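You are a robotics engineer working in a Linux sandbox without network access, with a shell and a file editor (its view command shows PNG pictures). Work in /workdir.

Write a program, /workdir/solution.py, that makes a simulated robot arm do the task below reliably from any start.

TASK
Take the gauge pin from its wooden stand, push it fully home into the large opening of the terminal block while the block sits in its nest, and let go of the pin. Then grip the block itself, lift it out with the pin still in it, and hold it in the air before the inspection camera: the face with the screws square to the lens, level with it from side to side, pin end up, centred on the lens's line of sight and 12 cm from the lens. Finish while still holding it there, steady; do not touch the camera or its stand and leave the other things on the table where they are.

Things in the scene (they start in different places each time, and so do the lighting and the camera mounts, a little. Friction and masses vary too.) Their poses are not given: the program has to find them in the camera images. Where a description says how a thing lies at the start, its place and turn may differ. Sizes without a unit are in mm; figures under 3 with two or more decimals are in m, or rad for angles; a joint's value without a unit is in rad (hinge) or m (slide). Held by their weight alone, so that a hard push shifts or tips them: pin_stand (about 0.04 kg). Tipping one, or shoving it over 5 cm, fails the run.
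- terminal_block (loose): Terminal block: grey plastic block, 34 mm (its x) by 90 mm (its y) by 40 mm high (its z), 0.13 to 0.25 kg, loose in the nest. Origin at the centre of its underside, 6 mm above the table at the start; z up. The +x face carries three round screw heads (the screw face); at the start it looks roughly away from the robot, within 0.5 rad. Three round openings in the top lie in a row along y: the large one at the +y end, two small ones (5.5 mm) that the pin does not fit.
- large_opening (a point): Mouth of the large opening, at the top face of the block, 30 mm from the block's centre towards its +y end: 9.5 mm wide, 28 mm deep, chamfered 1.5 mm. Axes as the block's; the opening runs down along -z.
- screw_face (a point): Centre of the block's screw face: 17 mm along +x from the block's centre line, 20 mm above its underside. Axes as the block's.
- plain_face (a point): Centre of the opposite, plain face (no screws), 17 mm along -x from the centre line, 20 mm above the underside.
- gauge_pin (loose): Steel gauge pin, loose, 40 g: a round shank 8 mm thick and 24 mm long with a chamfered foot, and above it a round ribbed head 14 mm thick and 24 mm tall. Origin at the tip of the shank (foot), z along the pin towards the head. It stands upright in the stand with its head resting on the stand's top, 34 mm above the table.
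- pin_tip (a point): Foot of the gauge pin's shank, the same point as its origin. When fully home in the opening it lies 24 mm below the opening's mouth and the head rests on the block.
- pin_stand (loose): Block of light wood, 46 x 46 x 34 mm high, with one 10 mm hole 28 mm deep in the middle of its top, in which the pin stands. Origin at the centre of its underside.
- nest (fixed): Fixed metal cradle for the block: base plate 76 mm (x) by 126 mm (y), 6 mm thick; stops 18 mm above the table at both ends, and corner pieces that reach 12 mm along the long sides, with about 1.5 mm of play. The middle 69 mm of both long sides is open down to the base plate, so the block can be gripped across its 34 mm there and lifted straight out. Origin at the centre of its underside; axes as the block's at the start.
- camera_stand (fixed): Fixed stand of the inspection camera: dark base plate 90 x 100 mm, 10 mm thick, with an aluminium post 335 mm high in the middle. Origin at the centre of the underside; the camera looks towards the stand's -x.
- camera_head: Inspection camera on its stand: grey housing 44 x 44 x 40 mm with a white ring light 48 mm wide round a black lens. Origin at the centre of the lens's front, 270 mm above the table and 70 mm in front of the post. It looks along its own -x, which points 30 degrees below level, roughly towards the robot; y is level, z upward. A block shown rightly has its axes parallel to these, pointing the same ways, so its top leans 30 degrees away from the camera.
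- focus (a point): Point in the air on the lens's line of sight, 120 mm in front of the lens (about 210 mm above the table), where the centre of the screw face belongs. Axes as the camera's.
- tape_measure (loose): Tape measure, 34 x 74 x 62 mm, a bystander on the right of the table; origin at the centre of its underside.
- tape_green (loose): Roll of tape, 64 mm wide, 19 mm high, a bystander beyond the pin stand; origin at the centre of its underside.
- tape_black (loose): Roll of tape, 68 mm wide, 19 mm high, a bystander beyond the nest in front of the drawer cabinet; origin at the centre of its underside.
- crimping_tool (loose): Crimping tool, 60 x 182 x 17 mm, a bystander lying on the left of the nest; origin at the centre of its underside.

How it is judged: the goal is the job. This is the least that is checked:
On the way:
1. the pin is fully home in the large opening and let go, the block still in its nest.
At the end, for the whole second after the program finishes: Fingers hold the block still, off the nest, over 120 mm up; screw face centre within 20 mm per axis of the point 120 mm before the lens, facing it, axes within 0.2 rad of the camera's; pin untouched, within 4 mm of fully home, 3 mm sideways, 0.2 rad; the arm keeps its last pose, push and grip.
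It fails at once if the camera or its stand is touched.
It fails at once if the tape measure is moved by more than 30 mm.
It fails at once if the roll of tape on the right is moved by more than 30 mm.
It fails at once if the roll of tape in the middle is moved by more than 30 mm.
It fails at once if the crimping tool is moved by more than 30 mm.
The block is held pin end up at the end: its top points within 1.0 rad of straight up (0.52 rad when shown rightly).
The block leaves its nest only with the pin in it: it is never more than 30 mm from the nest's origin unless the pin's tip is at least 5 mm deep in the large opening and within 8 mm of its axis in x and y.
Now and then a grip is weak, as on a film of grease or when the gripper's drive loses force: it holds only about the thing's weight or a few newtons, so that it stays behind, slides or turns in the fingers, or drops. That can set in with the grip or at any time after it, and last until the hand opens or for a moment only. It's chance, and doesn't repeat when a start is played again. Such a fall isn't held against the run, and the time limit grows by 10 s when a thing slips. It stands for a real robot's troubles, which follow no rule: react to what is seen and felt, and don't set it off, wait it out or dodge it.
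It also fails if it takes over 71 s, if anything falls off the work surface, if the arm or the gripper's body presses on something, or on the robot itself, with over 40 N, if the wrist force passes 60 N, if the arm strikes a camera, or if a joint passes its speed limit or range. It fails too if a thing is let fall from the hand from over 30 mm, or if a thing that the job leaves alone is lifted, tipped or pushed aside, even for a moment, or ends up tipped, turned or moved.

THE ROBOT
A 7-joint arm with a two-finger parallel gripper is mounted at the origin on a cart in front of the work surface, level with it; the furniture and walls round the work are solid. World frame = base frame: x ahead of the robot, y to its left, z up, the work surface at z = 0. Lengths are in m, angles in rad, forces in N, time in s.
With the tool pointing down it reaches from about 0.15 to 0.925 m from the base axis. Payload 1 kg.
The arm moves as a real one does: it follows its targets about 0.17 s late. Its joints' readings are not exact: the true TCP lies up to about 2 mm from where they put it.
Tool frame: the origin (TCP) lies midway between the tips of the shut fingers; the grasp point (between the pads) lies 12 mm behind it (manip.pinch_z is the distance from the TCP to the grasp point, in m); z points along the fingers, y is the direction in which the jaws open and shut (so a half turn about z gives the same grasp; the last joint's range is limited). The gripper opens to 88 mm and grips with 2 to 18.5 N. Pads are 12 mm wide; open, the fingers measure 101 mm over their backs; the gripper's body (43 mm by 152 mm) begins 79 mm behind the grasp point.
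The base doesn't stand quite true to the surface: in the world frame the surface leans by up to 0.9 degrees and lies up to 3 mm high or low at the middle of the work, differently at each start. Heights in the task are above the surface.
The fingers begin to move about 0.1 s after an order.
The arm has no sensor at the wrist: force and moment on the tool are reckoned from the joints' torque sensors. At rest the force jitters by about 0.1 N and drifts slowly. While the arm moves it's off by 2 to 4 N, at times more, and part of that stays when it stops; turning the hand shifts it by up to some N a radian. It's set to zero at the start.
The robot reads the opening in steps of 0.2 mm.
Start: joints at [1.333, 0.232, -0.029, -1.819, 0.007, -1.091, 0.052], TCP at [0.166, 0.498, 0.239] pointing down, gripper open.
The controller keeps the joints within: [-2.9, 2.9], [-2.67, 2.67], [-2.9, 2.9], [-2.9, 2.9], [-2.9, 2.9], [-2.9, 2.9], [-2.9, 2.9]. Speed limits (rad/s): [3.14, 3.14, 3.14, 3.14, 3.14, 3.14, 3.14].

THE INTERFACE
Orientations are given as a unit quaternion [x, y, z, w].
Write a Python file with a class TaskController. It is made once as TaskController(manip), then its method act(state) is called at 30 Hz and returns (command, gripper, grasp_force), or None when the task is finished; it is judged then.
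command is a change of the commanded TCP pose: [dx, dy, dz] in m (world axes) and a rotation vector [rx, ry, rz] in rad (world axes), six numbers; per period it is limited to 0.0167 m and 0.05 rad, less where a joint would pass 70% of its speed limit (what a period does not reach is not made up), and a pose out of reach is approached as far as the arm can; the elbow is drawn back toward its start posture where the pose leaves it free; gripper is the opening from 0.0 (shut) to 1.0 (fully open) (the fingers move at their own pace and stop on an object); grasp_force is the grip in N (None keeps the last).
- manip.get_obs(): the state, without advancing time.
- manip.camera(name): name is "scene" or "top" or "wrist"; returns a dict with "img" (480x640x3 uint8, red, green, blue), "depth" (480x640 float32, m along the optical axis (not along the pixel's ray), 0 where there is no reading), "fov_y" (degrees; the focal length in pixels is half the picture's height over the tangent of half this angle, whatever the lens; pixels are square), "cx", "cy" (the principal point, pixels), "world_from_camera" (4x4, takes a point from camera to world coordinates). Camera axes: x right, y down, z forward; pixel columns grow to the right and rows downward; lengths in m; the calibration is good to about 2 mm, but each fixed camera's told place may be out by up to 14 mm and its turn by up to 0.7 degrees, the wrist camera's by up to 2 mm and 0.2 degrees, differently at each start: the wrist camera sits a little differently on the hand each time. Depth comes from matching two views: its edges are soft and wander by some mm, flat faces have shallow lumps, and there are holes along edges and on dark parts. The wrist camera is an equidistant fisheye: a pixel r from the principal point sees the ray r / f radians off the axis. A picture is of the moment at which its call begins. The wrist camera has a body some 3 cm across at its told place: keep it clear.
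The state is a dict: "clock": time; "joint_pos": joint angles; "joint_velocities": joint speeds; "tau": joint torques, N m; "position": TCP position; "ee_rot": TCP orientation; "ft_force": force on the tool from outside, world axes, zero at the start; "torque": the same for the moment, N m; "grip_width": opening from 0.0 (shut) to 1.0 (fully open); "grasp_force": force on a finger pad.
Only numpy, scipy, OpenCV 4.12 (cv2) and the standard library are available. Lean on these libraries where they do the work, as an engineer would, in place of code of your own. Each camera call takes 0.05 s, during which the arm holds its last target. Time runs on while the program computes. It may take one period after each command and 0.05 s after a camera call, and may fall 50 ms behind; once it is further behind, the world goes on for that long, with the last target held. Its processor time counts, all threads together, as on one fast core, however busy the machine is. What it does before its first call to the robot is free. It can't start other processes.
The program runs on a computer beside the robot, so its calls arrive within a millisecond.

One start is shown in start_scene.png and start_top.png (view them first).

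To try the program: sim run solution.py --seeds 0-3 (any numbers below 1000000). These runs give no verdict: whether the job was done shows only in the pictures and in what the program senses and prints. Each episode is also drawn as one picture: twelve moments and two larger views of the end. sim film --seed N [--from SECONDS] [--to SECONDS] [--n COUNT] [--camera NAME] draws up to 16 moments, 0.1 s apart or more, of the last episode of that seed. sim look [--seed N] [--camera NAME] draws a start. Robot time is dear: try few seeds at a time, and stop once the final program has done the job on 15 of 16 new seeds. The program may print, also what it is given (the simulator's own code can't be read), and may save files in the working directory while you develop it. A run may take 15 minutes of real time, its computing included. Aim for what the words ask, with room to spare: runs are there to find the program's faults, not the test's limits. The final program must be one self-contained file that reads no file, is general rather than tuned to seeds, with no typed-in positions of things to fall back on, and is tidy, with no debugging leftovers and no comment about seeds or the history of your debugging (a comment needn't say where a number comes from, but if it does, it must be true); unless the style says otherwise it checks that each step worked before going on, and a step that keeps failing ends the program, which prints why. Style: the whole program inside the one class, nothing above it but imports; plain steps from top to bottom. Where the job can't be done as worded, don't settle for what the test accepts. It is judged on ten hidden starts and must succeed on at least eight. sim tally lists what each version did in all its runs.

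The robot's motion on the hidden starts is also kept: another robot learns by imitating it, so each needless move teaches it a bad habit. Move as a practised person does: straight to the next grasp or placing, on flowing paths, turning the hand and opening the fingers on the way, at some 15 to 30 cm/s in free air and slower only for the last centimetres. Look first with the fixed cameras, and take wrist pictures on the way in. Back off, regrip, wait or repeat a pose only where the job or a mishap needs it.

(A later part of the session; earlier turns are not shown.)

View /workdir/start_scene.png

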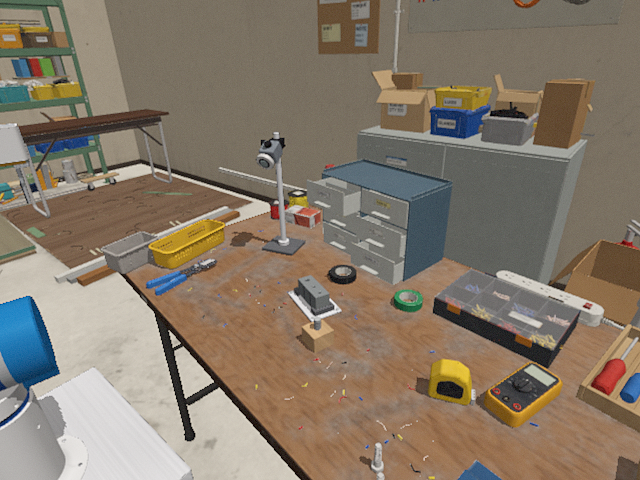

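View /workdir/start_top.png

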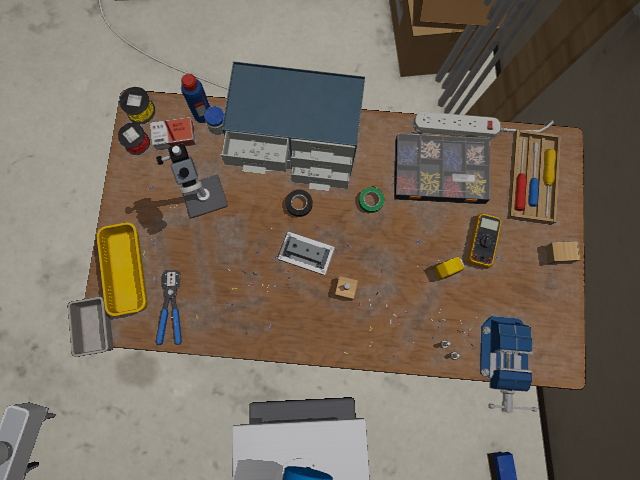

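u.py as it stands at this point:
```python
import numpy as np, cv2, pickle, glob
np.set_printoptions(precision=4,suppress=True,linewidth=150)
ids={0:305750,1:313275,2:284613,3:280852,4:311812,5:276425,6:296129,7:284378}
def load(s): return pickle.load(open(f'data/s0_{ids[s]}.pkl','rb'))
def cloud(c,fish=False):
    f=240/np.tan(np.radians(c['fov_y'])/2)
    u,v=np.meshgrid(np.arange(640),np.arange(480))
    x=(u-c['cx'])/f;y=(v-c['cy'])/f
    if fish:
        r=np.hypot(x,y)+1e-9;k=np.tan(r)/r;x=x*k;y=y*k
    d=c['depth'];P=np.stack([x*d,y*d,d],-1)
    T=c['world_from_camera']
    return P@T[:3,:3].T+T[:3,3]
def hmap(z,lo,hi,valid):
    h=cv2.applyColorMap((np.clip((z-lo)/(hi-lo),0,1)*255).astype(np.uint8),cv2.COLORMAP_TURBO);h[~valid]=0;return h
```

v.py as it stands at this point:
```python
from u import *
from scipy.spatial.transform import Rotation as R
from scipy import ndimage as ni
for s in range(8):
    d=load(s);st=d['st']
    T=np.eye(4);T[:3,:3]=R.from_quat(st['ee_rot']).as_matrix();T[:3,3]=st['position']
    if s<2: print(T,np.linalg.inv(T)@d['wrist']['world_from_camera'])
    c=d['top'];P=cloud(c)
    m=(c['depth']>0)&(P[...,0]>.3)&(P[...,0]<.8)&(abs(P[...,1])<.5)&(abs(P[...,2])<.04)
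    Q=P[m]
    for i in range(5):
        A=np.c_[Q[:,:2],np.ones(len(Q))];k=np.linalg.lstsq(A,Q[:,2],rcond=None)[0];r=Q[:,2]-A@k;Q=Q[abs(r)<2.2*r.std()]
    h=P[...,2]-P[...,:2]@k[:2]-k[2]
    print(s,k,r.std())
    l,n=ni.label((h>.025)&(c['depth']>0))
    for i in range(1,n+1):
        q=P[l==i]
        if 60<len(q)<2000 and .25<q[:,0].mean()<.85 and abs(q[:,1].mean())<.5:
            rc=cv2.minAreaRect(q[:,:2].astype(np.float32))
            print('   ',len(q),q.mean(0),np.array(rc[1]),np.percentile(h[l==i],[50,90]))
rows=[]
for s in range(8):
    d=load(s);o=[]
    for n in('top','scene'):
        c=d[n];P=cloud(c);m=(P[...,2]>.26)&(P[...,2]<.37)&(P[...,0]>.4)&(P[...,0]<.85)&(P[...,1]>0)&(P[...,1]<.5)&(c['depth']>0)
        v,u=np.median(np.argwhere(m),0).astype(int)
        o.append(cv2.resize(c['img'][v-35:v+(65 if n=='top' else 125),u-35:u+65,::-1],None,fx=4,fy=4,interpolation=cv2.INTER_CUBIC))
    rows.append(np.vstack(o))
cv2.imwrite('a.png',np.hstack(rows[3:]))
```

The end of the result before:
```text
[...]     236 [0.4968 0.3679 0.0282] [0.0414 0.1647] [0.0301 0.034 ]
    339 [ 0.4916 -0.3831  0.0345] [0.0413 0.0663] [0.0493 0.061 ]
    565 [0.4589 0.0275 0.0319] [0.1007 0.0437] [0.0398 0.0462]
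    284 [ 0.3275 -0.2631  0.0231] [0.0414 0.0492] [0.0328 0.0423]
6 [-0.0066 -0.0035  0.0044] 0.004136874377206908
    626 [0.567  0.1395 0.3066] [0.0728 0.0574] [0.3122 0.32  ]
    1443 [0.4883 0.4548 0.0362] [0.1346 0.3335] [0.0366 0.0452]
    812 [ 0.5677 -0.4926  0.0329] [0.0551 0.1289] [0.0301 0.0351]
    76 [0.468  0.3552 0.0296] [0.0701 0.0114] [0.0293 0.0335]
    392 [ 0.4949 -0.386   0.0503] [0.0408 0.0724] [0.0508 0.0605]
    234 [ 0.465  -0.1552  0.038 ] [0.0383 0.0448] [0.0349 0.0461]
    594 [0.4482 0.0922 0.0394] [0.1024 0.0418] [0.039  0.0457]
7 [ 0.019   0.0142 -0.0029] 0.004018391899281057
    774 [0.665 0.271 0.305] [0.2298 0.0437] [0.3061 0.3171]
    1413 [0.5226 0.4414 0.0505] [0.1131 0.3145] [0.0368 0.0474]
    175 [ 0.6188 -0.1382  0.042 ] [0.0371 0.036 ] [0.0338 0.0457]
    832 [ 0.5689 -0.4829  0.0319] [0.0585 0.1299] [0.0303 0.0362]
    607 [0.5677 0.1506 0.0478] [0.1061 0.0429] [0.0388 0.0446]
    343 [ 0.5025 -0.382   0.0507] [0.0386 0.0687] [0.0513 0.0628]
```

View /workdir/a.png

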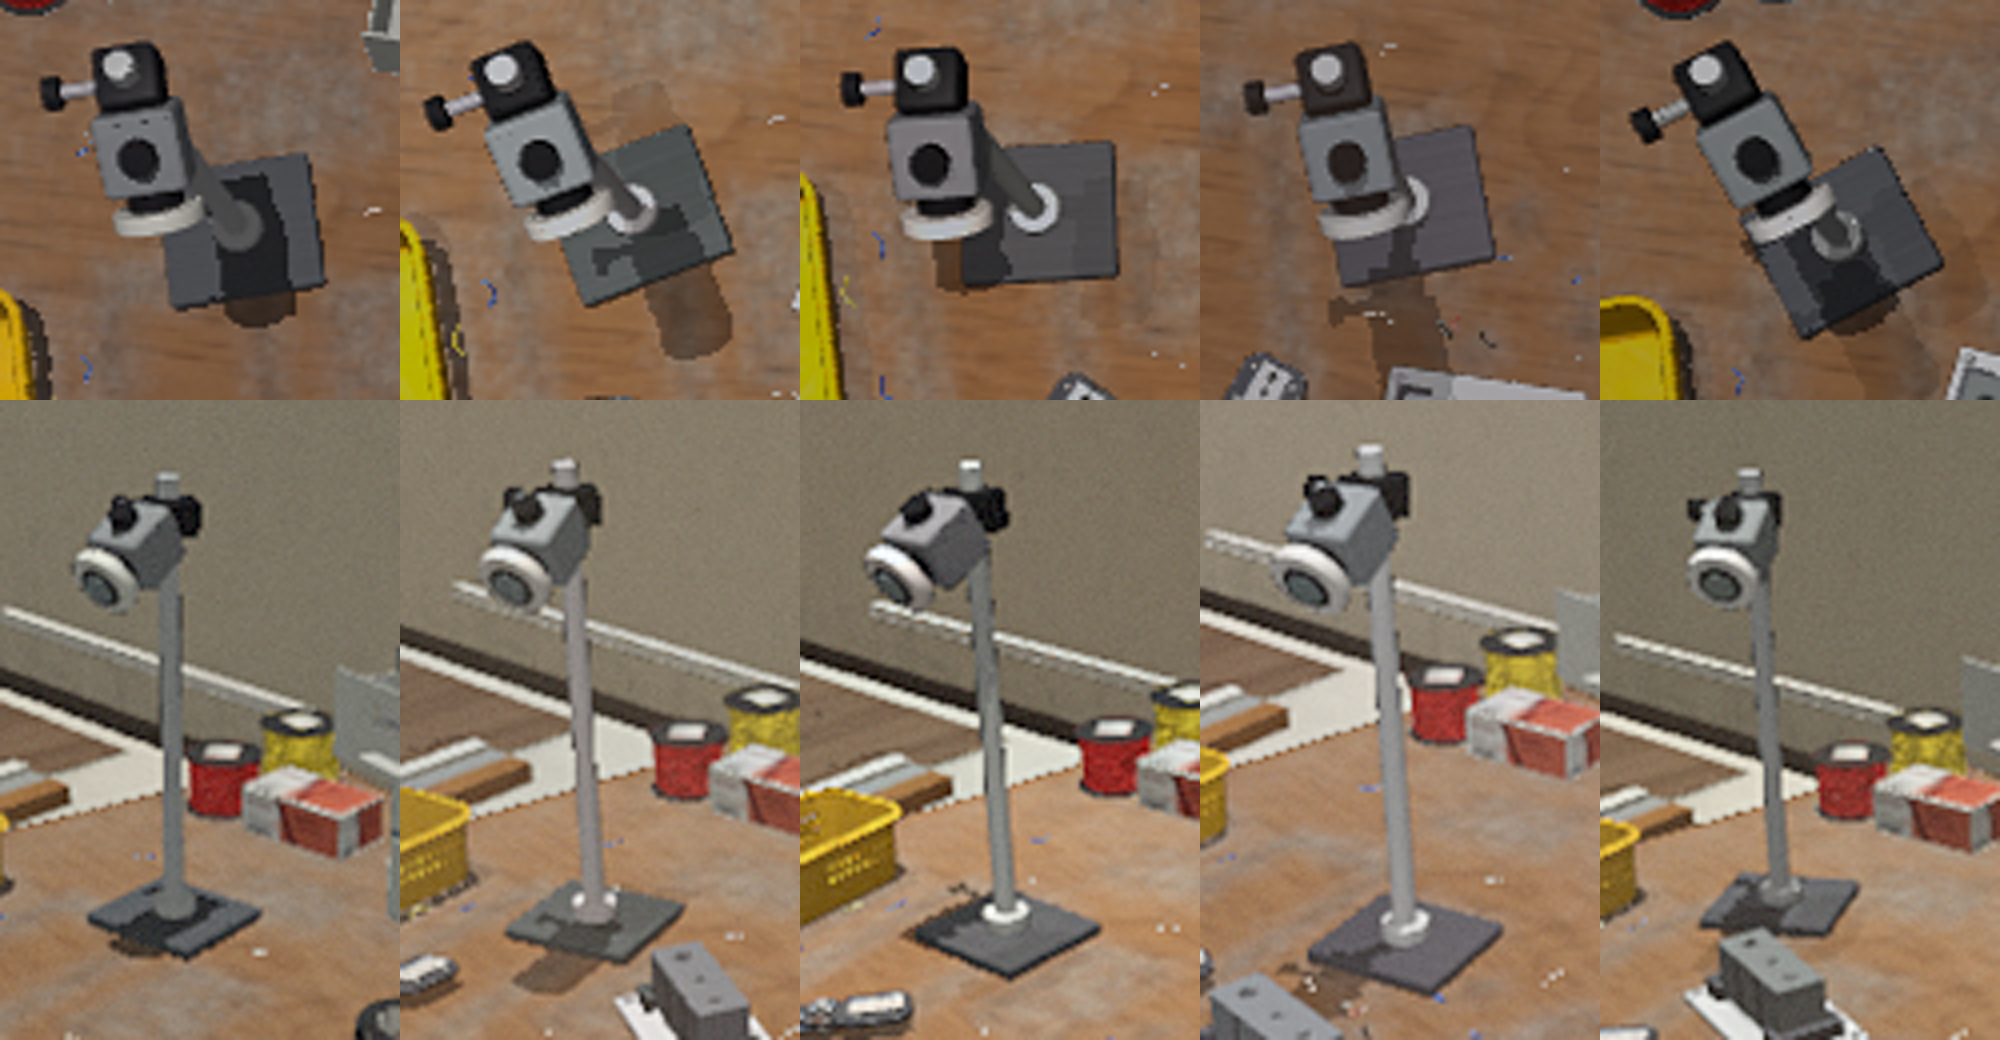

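```bash
cd /workdir; cat > probe1.py <<'E'
import numpy as np, pickle
from scipy.spatial.transform import Rotation as R
class TaskController:
    def __init__(s, manip):
        s.m=manip; s.g=s.run(); s.log=[]; s.pics=[]; s.w=1.0
    def act(s, st):
        s.st=st
        try: c=next(s.g)
        except StopIteration:
            pickle.dump((s.log,s.pics),open('/workdir/data/p1.pkl','wb')); return None
        s.log.append((st,s.p.copy(),s.r.as_quat(),s.w))
        return c,s.w,15.
    def move(s,p,r,T):
        p0,r0=s.p.copy(),s.r; rv=(r*r0.inv()).as_rotvec(); n=int(T*30)
        for i in range(1,n+1):
            u=i/n;u=u*u*(3-2*u)
            pn=p0+(np.array(p)-p0)*u; rn=R.from_rotvec(rv*u)*r0
            c=np.r_[pn-s.p,(rn*s.r.inv()).as_rotvec()]; s.p,s.r=pn,rn
            yield c
    def wait(s,T):
        for i in range(int(T*30)): yield np.zeros(6)
    def snap(s,*names):
        st=s.m.get_obs()
        d={n:s.m.camera(n) for n in names}; d['st']=st; s.pics.append(d)
    def run(s):
        s.p=s.st['position'].copy(); s.r=R.from_quat(s.st['ee_rot'])
        D=lambda y:R.from_euler('z',y)*R.from_euler('x',np.pi)
        r=D(-1.5)
        yield from s.move([.36,0,.22],r,3.2); yield from s.wait(.6); s.snap('wrist','scene','top')
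        yield from s.move([.58,-.207,.14],r,1.5); s.snap('wrist'); yield from s.wait(.6); s.snap('wrist','scene','top')
        s.w=.5
        yield from s.move([.58,-.207,.085],r,.8); yield from s.wait(.6); s.snap('wrist','scene')
        s.w=.16
        yield from s.move([.512,-.03,.10],r,1.2); yield from s.wait(.6); s.snap('wrist','scene','top')
        s.w=0
        yield from s.move([.512,-.03,.08],r,.6); yield from s.wait(.6); s.snap('wrist')
        for d in ([.001,0,0],[0,.001,0],[0,0,.001],[-.002,0,0],[0,-.002,0],[0,0,-.002]):
            yield from s.move(s.p+d,r,.1); yield from s.wait(.5)
E
sim run probe1.py --seeds 3
cat > v.py <<'E'
from u import *
from scipy.spatial.transform import Rotation as R
log,pics=pickle.load(open('data/p1.pkl','rb'))
W=[p['wrist']['img'][...,::-1] for p in pics]
H=[hmap(cloud(p['wrist'],1)[...,2],-.01,.09,p['wrist']['depth']>0) for p in pics]
cv2.imwrite('a.png',np.vstack([np.hstack([W[0],W[2],W[3]]),np.hstack([W[4],W[5],W[1]]),np.hstack([H[2],H[3],H[4]])]))
S=[pics[i]['scene']['img'][...,::-1] for i in(0,2,4)];T=[pics[i]['top']['img'][...,::-1] for i in(0,2,4)]
cv2.imwrite('b.png',np.vstack([np.hstack(S),np.hstack(T)]))
for st,p,q,w in log[::6]:
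    print('%.2f'%st['clock'],p,((st['position']-p)*1e3).round(2),((R.from_quat(st['ee_rot'])*R.from_quat(q).inv()).as_rotvec()*1e3).round(1),st['ft_force'].round(1),w,round(st['grip_width'],3),round(st['grasp_force'],2))
print(log[-1][0])
E
python3 v.py
```

View /workdir/a.png

View /workdir/b.png

```text
seed 3: ran (15.85 s)
  peaks (forces smoothed over 0.04 s; joint_speed as a share of its limit): {'wrist_N': 0.34, 'joint_speed': 0.26}
seed 3 drawn, picture: /workdir/pics/film_9_3.png
1 run
0.00 [0.1654 0.4976 0.2381] [-0.06  0.16  0.01] [0.  0.  0.9] [0. 0. 0.] 1.0 0.999 0.0
0.20 [0.1683 0.4902 0.2378] [-2.96  7.5   0.69] [ 1.  -0.2 37.9] [-0.4  0.1  0.2] 1.0 0.999 0.0
0.40 [0.1751 0.4729 0.2372] [-6.62 16.73  1.03] [ 1.1 -0.4 88.2] [-0.   0.1 -0.7] 1.0 0.999 0.0
0.60 [0.1852 0.447  0.2363] [-9.82 24.77  1.34] [  0.8  -0.6 133.6] [-0.6 -0.6 -1.2] 1.0 0.999 0.0
0.80 [0.1981 0.4141 0.2351] [-12.4   31.66   1.65] [  0.7  -0.9 171.7] [-0.1 -0.1 -1.3] 1.0 0.999 0.0
1.00 [0.2131 0.3756 0.2337] [-14.39  37.14   1.93] [  0.5  -1.1 202.1] [ 0.  -0.3 -1.5] 1.0 0.999 0.0
1.20 [0.2298 0.333  0.2321] [-15.99  41.28   2.12] [  0.7  -0.7 224.4] [-1.4 -1.1 -1.7] 1.0 0.999 0.0
1.40 [0.2475 0.2876 0.2305] [-16.87  43.96   2.27] [  0.6  -0.8 239.3] [ 0.5 -0.9 -0.8] 1.0 0.999 0.0
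1.60 [0.2657 0.2411 0.2288] [-17.23  45.27   2.33] [  0.5  -0.9 246.5] [-0.4 -1.6 -1. ] 1.0 0.999 0.0
1.80 [0.2838 0.1948 0.2271] [-17.09  45.2    2.32] [  0.5  -0.9 246. ] [-0.1 -2.  -1.4] 1.0 0.999 0.0
2.00 [0.3012 0.1503 0.2255] [-16.46  43.77   2.24] [  0.6  -0.8 237.7] [-0.1 -1.8 -1.1] 1.0 0.999 0.0
2.20 [0.3174 0.1088 0.224 ] [-15.32  40.95   2.09] [  0.7  -0.7 221.6] [-1.4 -0.5 -1.7] 1.0 0.999 0.0
2.40 [0.3318 0.072  0.2226] [-14.18  36.4    2.07] [  1.6  -1.2 197.9] [-0.4 -2.7 -1.4] 1.0 0.999 0.0
2.60 [0.3438 0.0413 0.2215] [-12.83  30.33   1.33] [  0.9   0.  166.5] [-0.4 -0.7 -1. ] 1.0 0.999 0.0
2.80 [0.3529 0.0181 0.2207] [-10.15  23.29   1.09] [  0.8   0.1 127. ] [-1.  -2.6 -0.6] 1.0 0.999 0.0
3.00 [0.3585 0.0039 0.2201] [-6.92 14.75  0.78] [ 0.6  0.2 79.9] [-1.  -1.9 -1.7] 1.0 0.999 0.0
3.20 [0.36 0.   0.22] [-2.54  3.84  0.53] [-0.2  0.  22.8] [-0.6 -1.9 -0.9] 1.0 0.999 0.0
3.40 [0.36 0.   0.22] [-0.23  0.65  0.38] [-0.7  0.1  1.9] [-1.8 -2.2 -1.4] 1.0 0.999 0.0
3.60 [0.36 0.   0.22] [1.1  0.76 0.55] [-1.3 -0.3  0.2] [-1.8 -2.1 -1.3] 1.0 0.999 0.0
3.80 [ 0.3603 -0.0003  0.2199] [0.31 0.88 0.55] [-1.1 -0.3 -0.3] [-1.8 -2.  -1.3] 1.0 0.999 0.0
4.15 [ 0.3743 -0.0135  0.2148] [-13.33  12.2    5.07] [-0.3  0.1  1.2] [-2.1 -1.7 -1.1] 1.0 0.999 0.0
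4.35 [ 0.4045 -0.0418  0.2038] [-28.07  27.82  10.59] [0.2 0.  4.2] [-2.6 -1.8 -0.9] 1.0 0.999 0.0
4.55 [ 0.4445 -0.0795  0.1893] [-37.69  38.01  14.31] [0.2 0.7 4.3] [-1.4 -1.6 -0.9] 1.0 0.999 0.0
4.75 [ 0.4883 -0.1207  0.1734] [-41.91  40.24  16.  ] [-1.1  1.1 -0.3] [-1.2 -1.5 -1.6] 1.0 0.999 0.0
4.95 [ 0.5294 -0.1594  0.1584] [-39.76  38.11  15.16] [-1.8  1.5 -0.7] [-2.1 -1.9 -1.6] 1.0 0.999 0.0
5.15 [ 0.5616 -0.1897  0.1467] [-31.42  29.95  11.9 ] [-2.4  0.5 -1. ] [-1.4 -1.8 -1.6] 1.0 0.999 0.0
5.35 [ 0.5787 -0.2058  0.1405] [-17.5  16.4   6.3] [-1.6  0.5 -1.7] [-1.1 -1.9 -1.5] 1.0 0.999 0.0
5.60 [ 0.58  -0.207  0.14 ] [-1.71  1.6   0.55] [-0.9  0.4 -0.6] [-0.5 -1.6 -1.4] 1.0 0.999 0.0
5.80 [ 0.58  -0.207  0.14 ] [-0.18  0.95 -0.36] [-0.6  1.7  0.8] [-0.1 -1.7 -1. ] 1.0 0.999 0.0
6.00 [ 0.58  -0.207  0.14 ] [0.98 0.61 0.53] [-1.2 -0.3  0.9] [-0.3 -1.6 -1.4] 1.0 0.999 0.0
6.35 [ 0.58   -0.207   0.1359] [0.31 0.36 4.5 ] [-1.1 -0.2  0. ] [-0.1 -1.2 -1.1] 0.5 0.999 0.0
6.55 [ 0.58   -0.207   0.1193] [ 0.73  0.32 16.88] [-1.8 -3.1  0.2] [-0.7 -1.2  0.2] 0.5 0.667 0.0
6.75 [ 0.58   -0.207   0.0993] [ 0.33  0.45 19.56] [-1.2 -1.1  0.1] [-0.9 -1.6  0. ] 0.5 0.504 0.0
6.95 [ 0.58   -0.207   0.0861] [ 0.    0.48 12.86] [-0.8  0.7  0. ] [-1.7 -2.1 -0.9] 0.5 0.5 0.0
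7.15 [ 0.58  -0.207  0.085] [-0.12  0.51  2.11] [-0.7  1.2 -0. ] [-1.1 -2.7 -0.9] 0.5 0.5 0.0
7.35 [ 0.58  -0.207  0.085] [0.19 0.39 0.19] [-1.   0.6  0. ] [-1.1 -2.6 -0.7] 0.5 0.5 0.0
7.55 [ 0.58  -0.207  0.085] [ 0.    0.49 -0.58] [-0.7  1.6  0.1] [-1.2 -2.7 -1. ] 0.5 0.5 0.0
7.85 [ 0.5777 -0.2009  0.0855] [ 2.48 -5.59 -0.26] [-1.   0.2 -0.1] [-1.  -2.6 -1. ] 0.16 0.5 0.0
8.05 [ 0.5672 -0.1736  0.0878] [  9.1  -25.78  -1.9 ] [-1.4  0.2 -3.4] [-0.6 -3.  -0.8] 0.16 0.199 0.0
8.25 [ 0.5516 -0.1332  0.0913] [ 14.3  -37.42  -2.79] [-1.   0.2 -1.8] [-0.6 -2.5 -1.6] 0.16 0.16 0.0
8.45 [ 0.5349 -0.0895  0.095 ] [ 16.06 -40.15  -2.9 ] [-0.8  0.1  0. ] [-1.7 -2.5 -1.6] 0.16 0.16 0.0
8.65 [ 0.5206 -0.0523  0.0981] [ 13.88 -34.23  -2.32] [-0.7 -0.   1. ] [-0.1 -2.  -1.3] 0.16 0.16 0.0
8.85 [ 0.5126 -0.0316  0.0999] [  7.93 -19.03  -0.98] [-0.5 -0.1  2.2] [-0.8 -1.8 -1.7] 0.16 0.16 0.0
9.05 [ 0.512 -0.03   0.1  ] [ 1.34 -2.05  0.4 ] [-0.7 -0.1  2.2] [-0.9 -1.8 -1.7] 0.16 0.16 0.0
9.25 [ 0.512 -0.03   0.1  ] [0.35 0.14 0.34] [-1.2  0.1  0.1] [-1.1 -2.2 -1.1] 0.16 0.16 0.0
9.45 [ 0.512 -0.03   0.1  ] [0.27 0.96 0.3 ] [-1.1  0.2  1.1] [-1.4 -2.2 -1.3] 0.16 0.16 0.0
9.80 [ 0.512  -0.03    0.0975] [0.22 0.5  2.88] [-1.  -0.   0.2] [-1.2 -2.  -1.2] 0 0.16 0.0
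10.00 [ 0.512  -0.03    0.0883] [0.71 0.45 9.82] [-0.9 -2.9  0.1] [-1.1 -1.6 -0.3] 0 0.006 0.0
10.20 [ 0.512  -0.03    0.0807] [0.24 0.44 7.92] [-1.  -0.7  0.1] [-1.1 -2.1 -0.6] 0 0.006 0.0
10.40 [ 0.512 -0.03   0.08 ] [-0.03  0.43  1.48] [-1.   0.7 -0. ] [-1.5 -2.1 -1.5] 0 0.006 0.0
10.60 [ 0.512 -0.03   0.08 ] [0.24 0.43 0.55] [-1.  -0.1  0. ] [-2.  -1.8 -1.1] 0 0.006 0.0
10.80 [ 0.512 -0.03   0.08 ] [0.22 0.44 0.38] [-1.   0.   0.1] [-1.9 -1.9 -1.1] 0 0.006 0.0
11.05 [ 0.513 -0.03   0.08 ] [-0.82  0.44  0.24] [-1.   0.3  0.1] [-1.9 -1.9 -1. ] 0 0.006 0.0
11.25 [ 0.513 -0.03   0.08 ] [-0.76  0.43  0.03] [-1.   0.6  0. ] [-2.  -1.9 -1.1] 0 0.006 0.0
11.45 [ 0.513 -0.03   0.08 ] [-0.26  0.43  0.15] [-1.   0.4  0. ] [-2.1 -1.7 -1.4] 0 0.006 0.0
11.65 [ 0.513 -0.029  0.08 ] [ 0.04 -0.53  0.25] [-1.   0.3 -0. ] [-2.2 -1.7 -1.5] 0 0.006 0.0
11.85 [ 0.513 -0.029  0.08 ] [0.15 0.02 0.21] [-1.   0.3 -0.5] [-2.2 -2.  -1.8] 0 0.006 0.0
12.05 [ 0.513 -0.029  0.08 ] [0.25 0.44 0.18] [-1.   0.3  0.1] [-2.2 -1.9 -1.8] 0 0.006 0.0
12.25 [ 0.513 -0.029  0.081] [ 0.32  0.67 -0.86] [-1.   0.4  0.5] [-1.8 -1.9 -1.9] 0 0.006 0.0
12.45 [ 0.513 -0.029  0.081] [ 0.03  0.51 -0.33] [-1.1  1.1  0.2] [-1.9 -2.  -1.8] 0 0.006 0.0
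12.65 [ 0.513 -0.029  0.081] [0.15 0.45 0.2 ] [-1.   0.4  0.1] [-1.8 -1.7 -2.2] 0 0.006 0.0
12.85 [ 0.511 -0.029  0.081] [2.27 0.44 0.43] [-1.  -0.1  0.1] [-2.  -1.7 -2.2] 0 0.006 0.0
13.05 [ 0.511 -0.029  0.081] [1.04 0.47 0.81] [-1.  -0.6  0.1] [-1.7 -1.4 -2.5] 0 0.006 0.0
13.25 [ 0.511 -0.029  0.081] [0.42 0.44 0.53] [-1.  -0.1  0.1] [-1.5 -1.6 -2.3] 0 0.006 0.0
13.45 [ 0.511 -0.031  0.081] [0.26 2.35 0.42] [-1.   0.  -0.1] [-1.6 -1.4 -2.4] 0 0.006 0.0
13.65 [ 0.511 -0.031  0.081] [0.17 0.62 0.42] [-1.   0.  -0.6] [-0.9 -0.8 -2.4] 0 0.006 0.0
13.85 [ 0.511 -0.031  0.081] [0.2  0.43 0.4 ] [-1.   0.  -0.2] [-1.2 -1.  -2.1] 0 0.006 0.0
14.05 [ 0.511 -0.031  0.079] [0.33 0.49 2.36] [-1.  -0.3  0.2] [-1.3 -0.8 -2. ] 0 0.006 0.0
14.25 [ 0.511 -0.031  0.079] [0.45 0.47 1.67] [-0.9 -1.9  0.3] [-1.4 -0.7 -2. ] 0 0.006 0.0
14.45 [ 0.511 -0.031  0.079] [0.3  0.45 0.82] [-1.  -0.8  0.4] [-1.3 -1.2 -2. ] 0 0.006 0.0
{'clock': 14.5167, 'joint_pos': array([ 0.0335,  0.4117, -0.0394, -1.9999,  0.0221, -0.7299,  1.4804]), 'joint_velocities': array([-0.0025,  0.0029,  0.002 ,  0.0004, -0.0021,  0.0013,  0.0007]), 'tau': array([ -0.5404, -12.1249,   0.8638,   4.7903,  -0.3843,   0.456 ,   0.0285]), 'position': array([ 0.5113, -0.0306,  0.0797]), 'ee_rot': array([ 0.7319, -0.6814,  0.0005,  0.0002]), 'ft_force': array([-1.3774, -1.0259, -1.9264]), 'torque': array([ 0.0278,  0.0763, -0.0613]), 'grasp_force': 0.0, 'grip_width': 0.0059237403540626414}
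```

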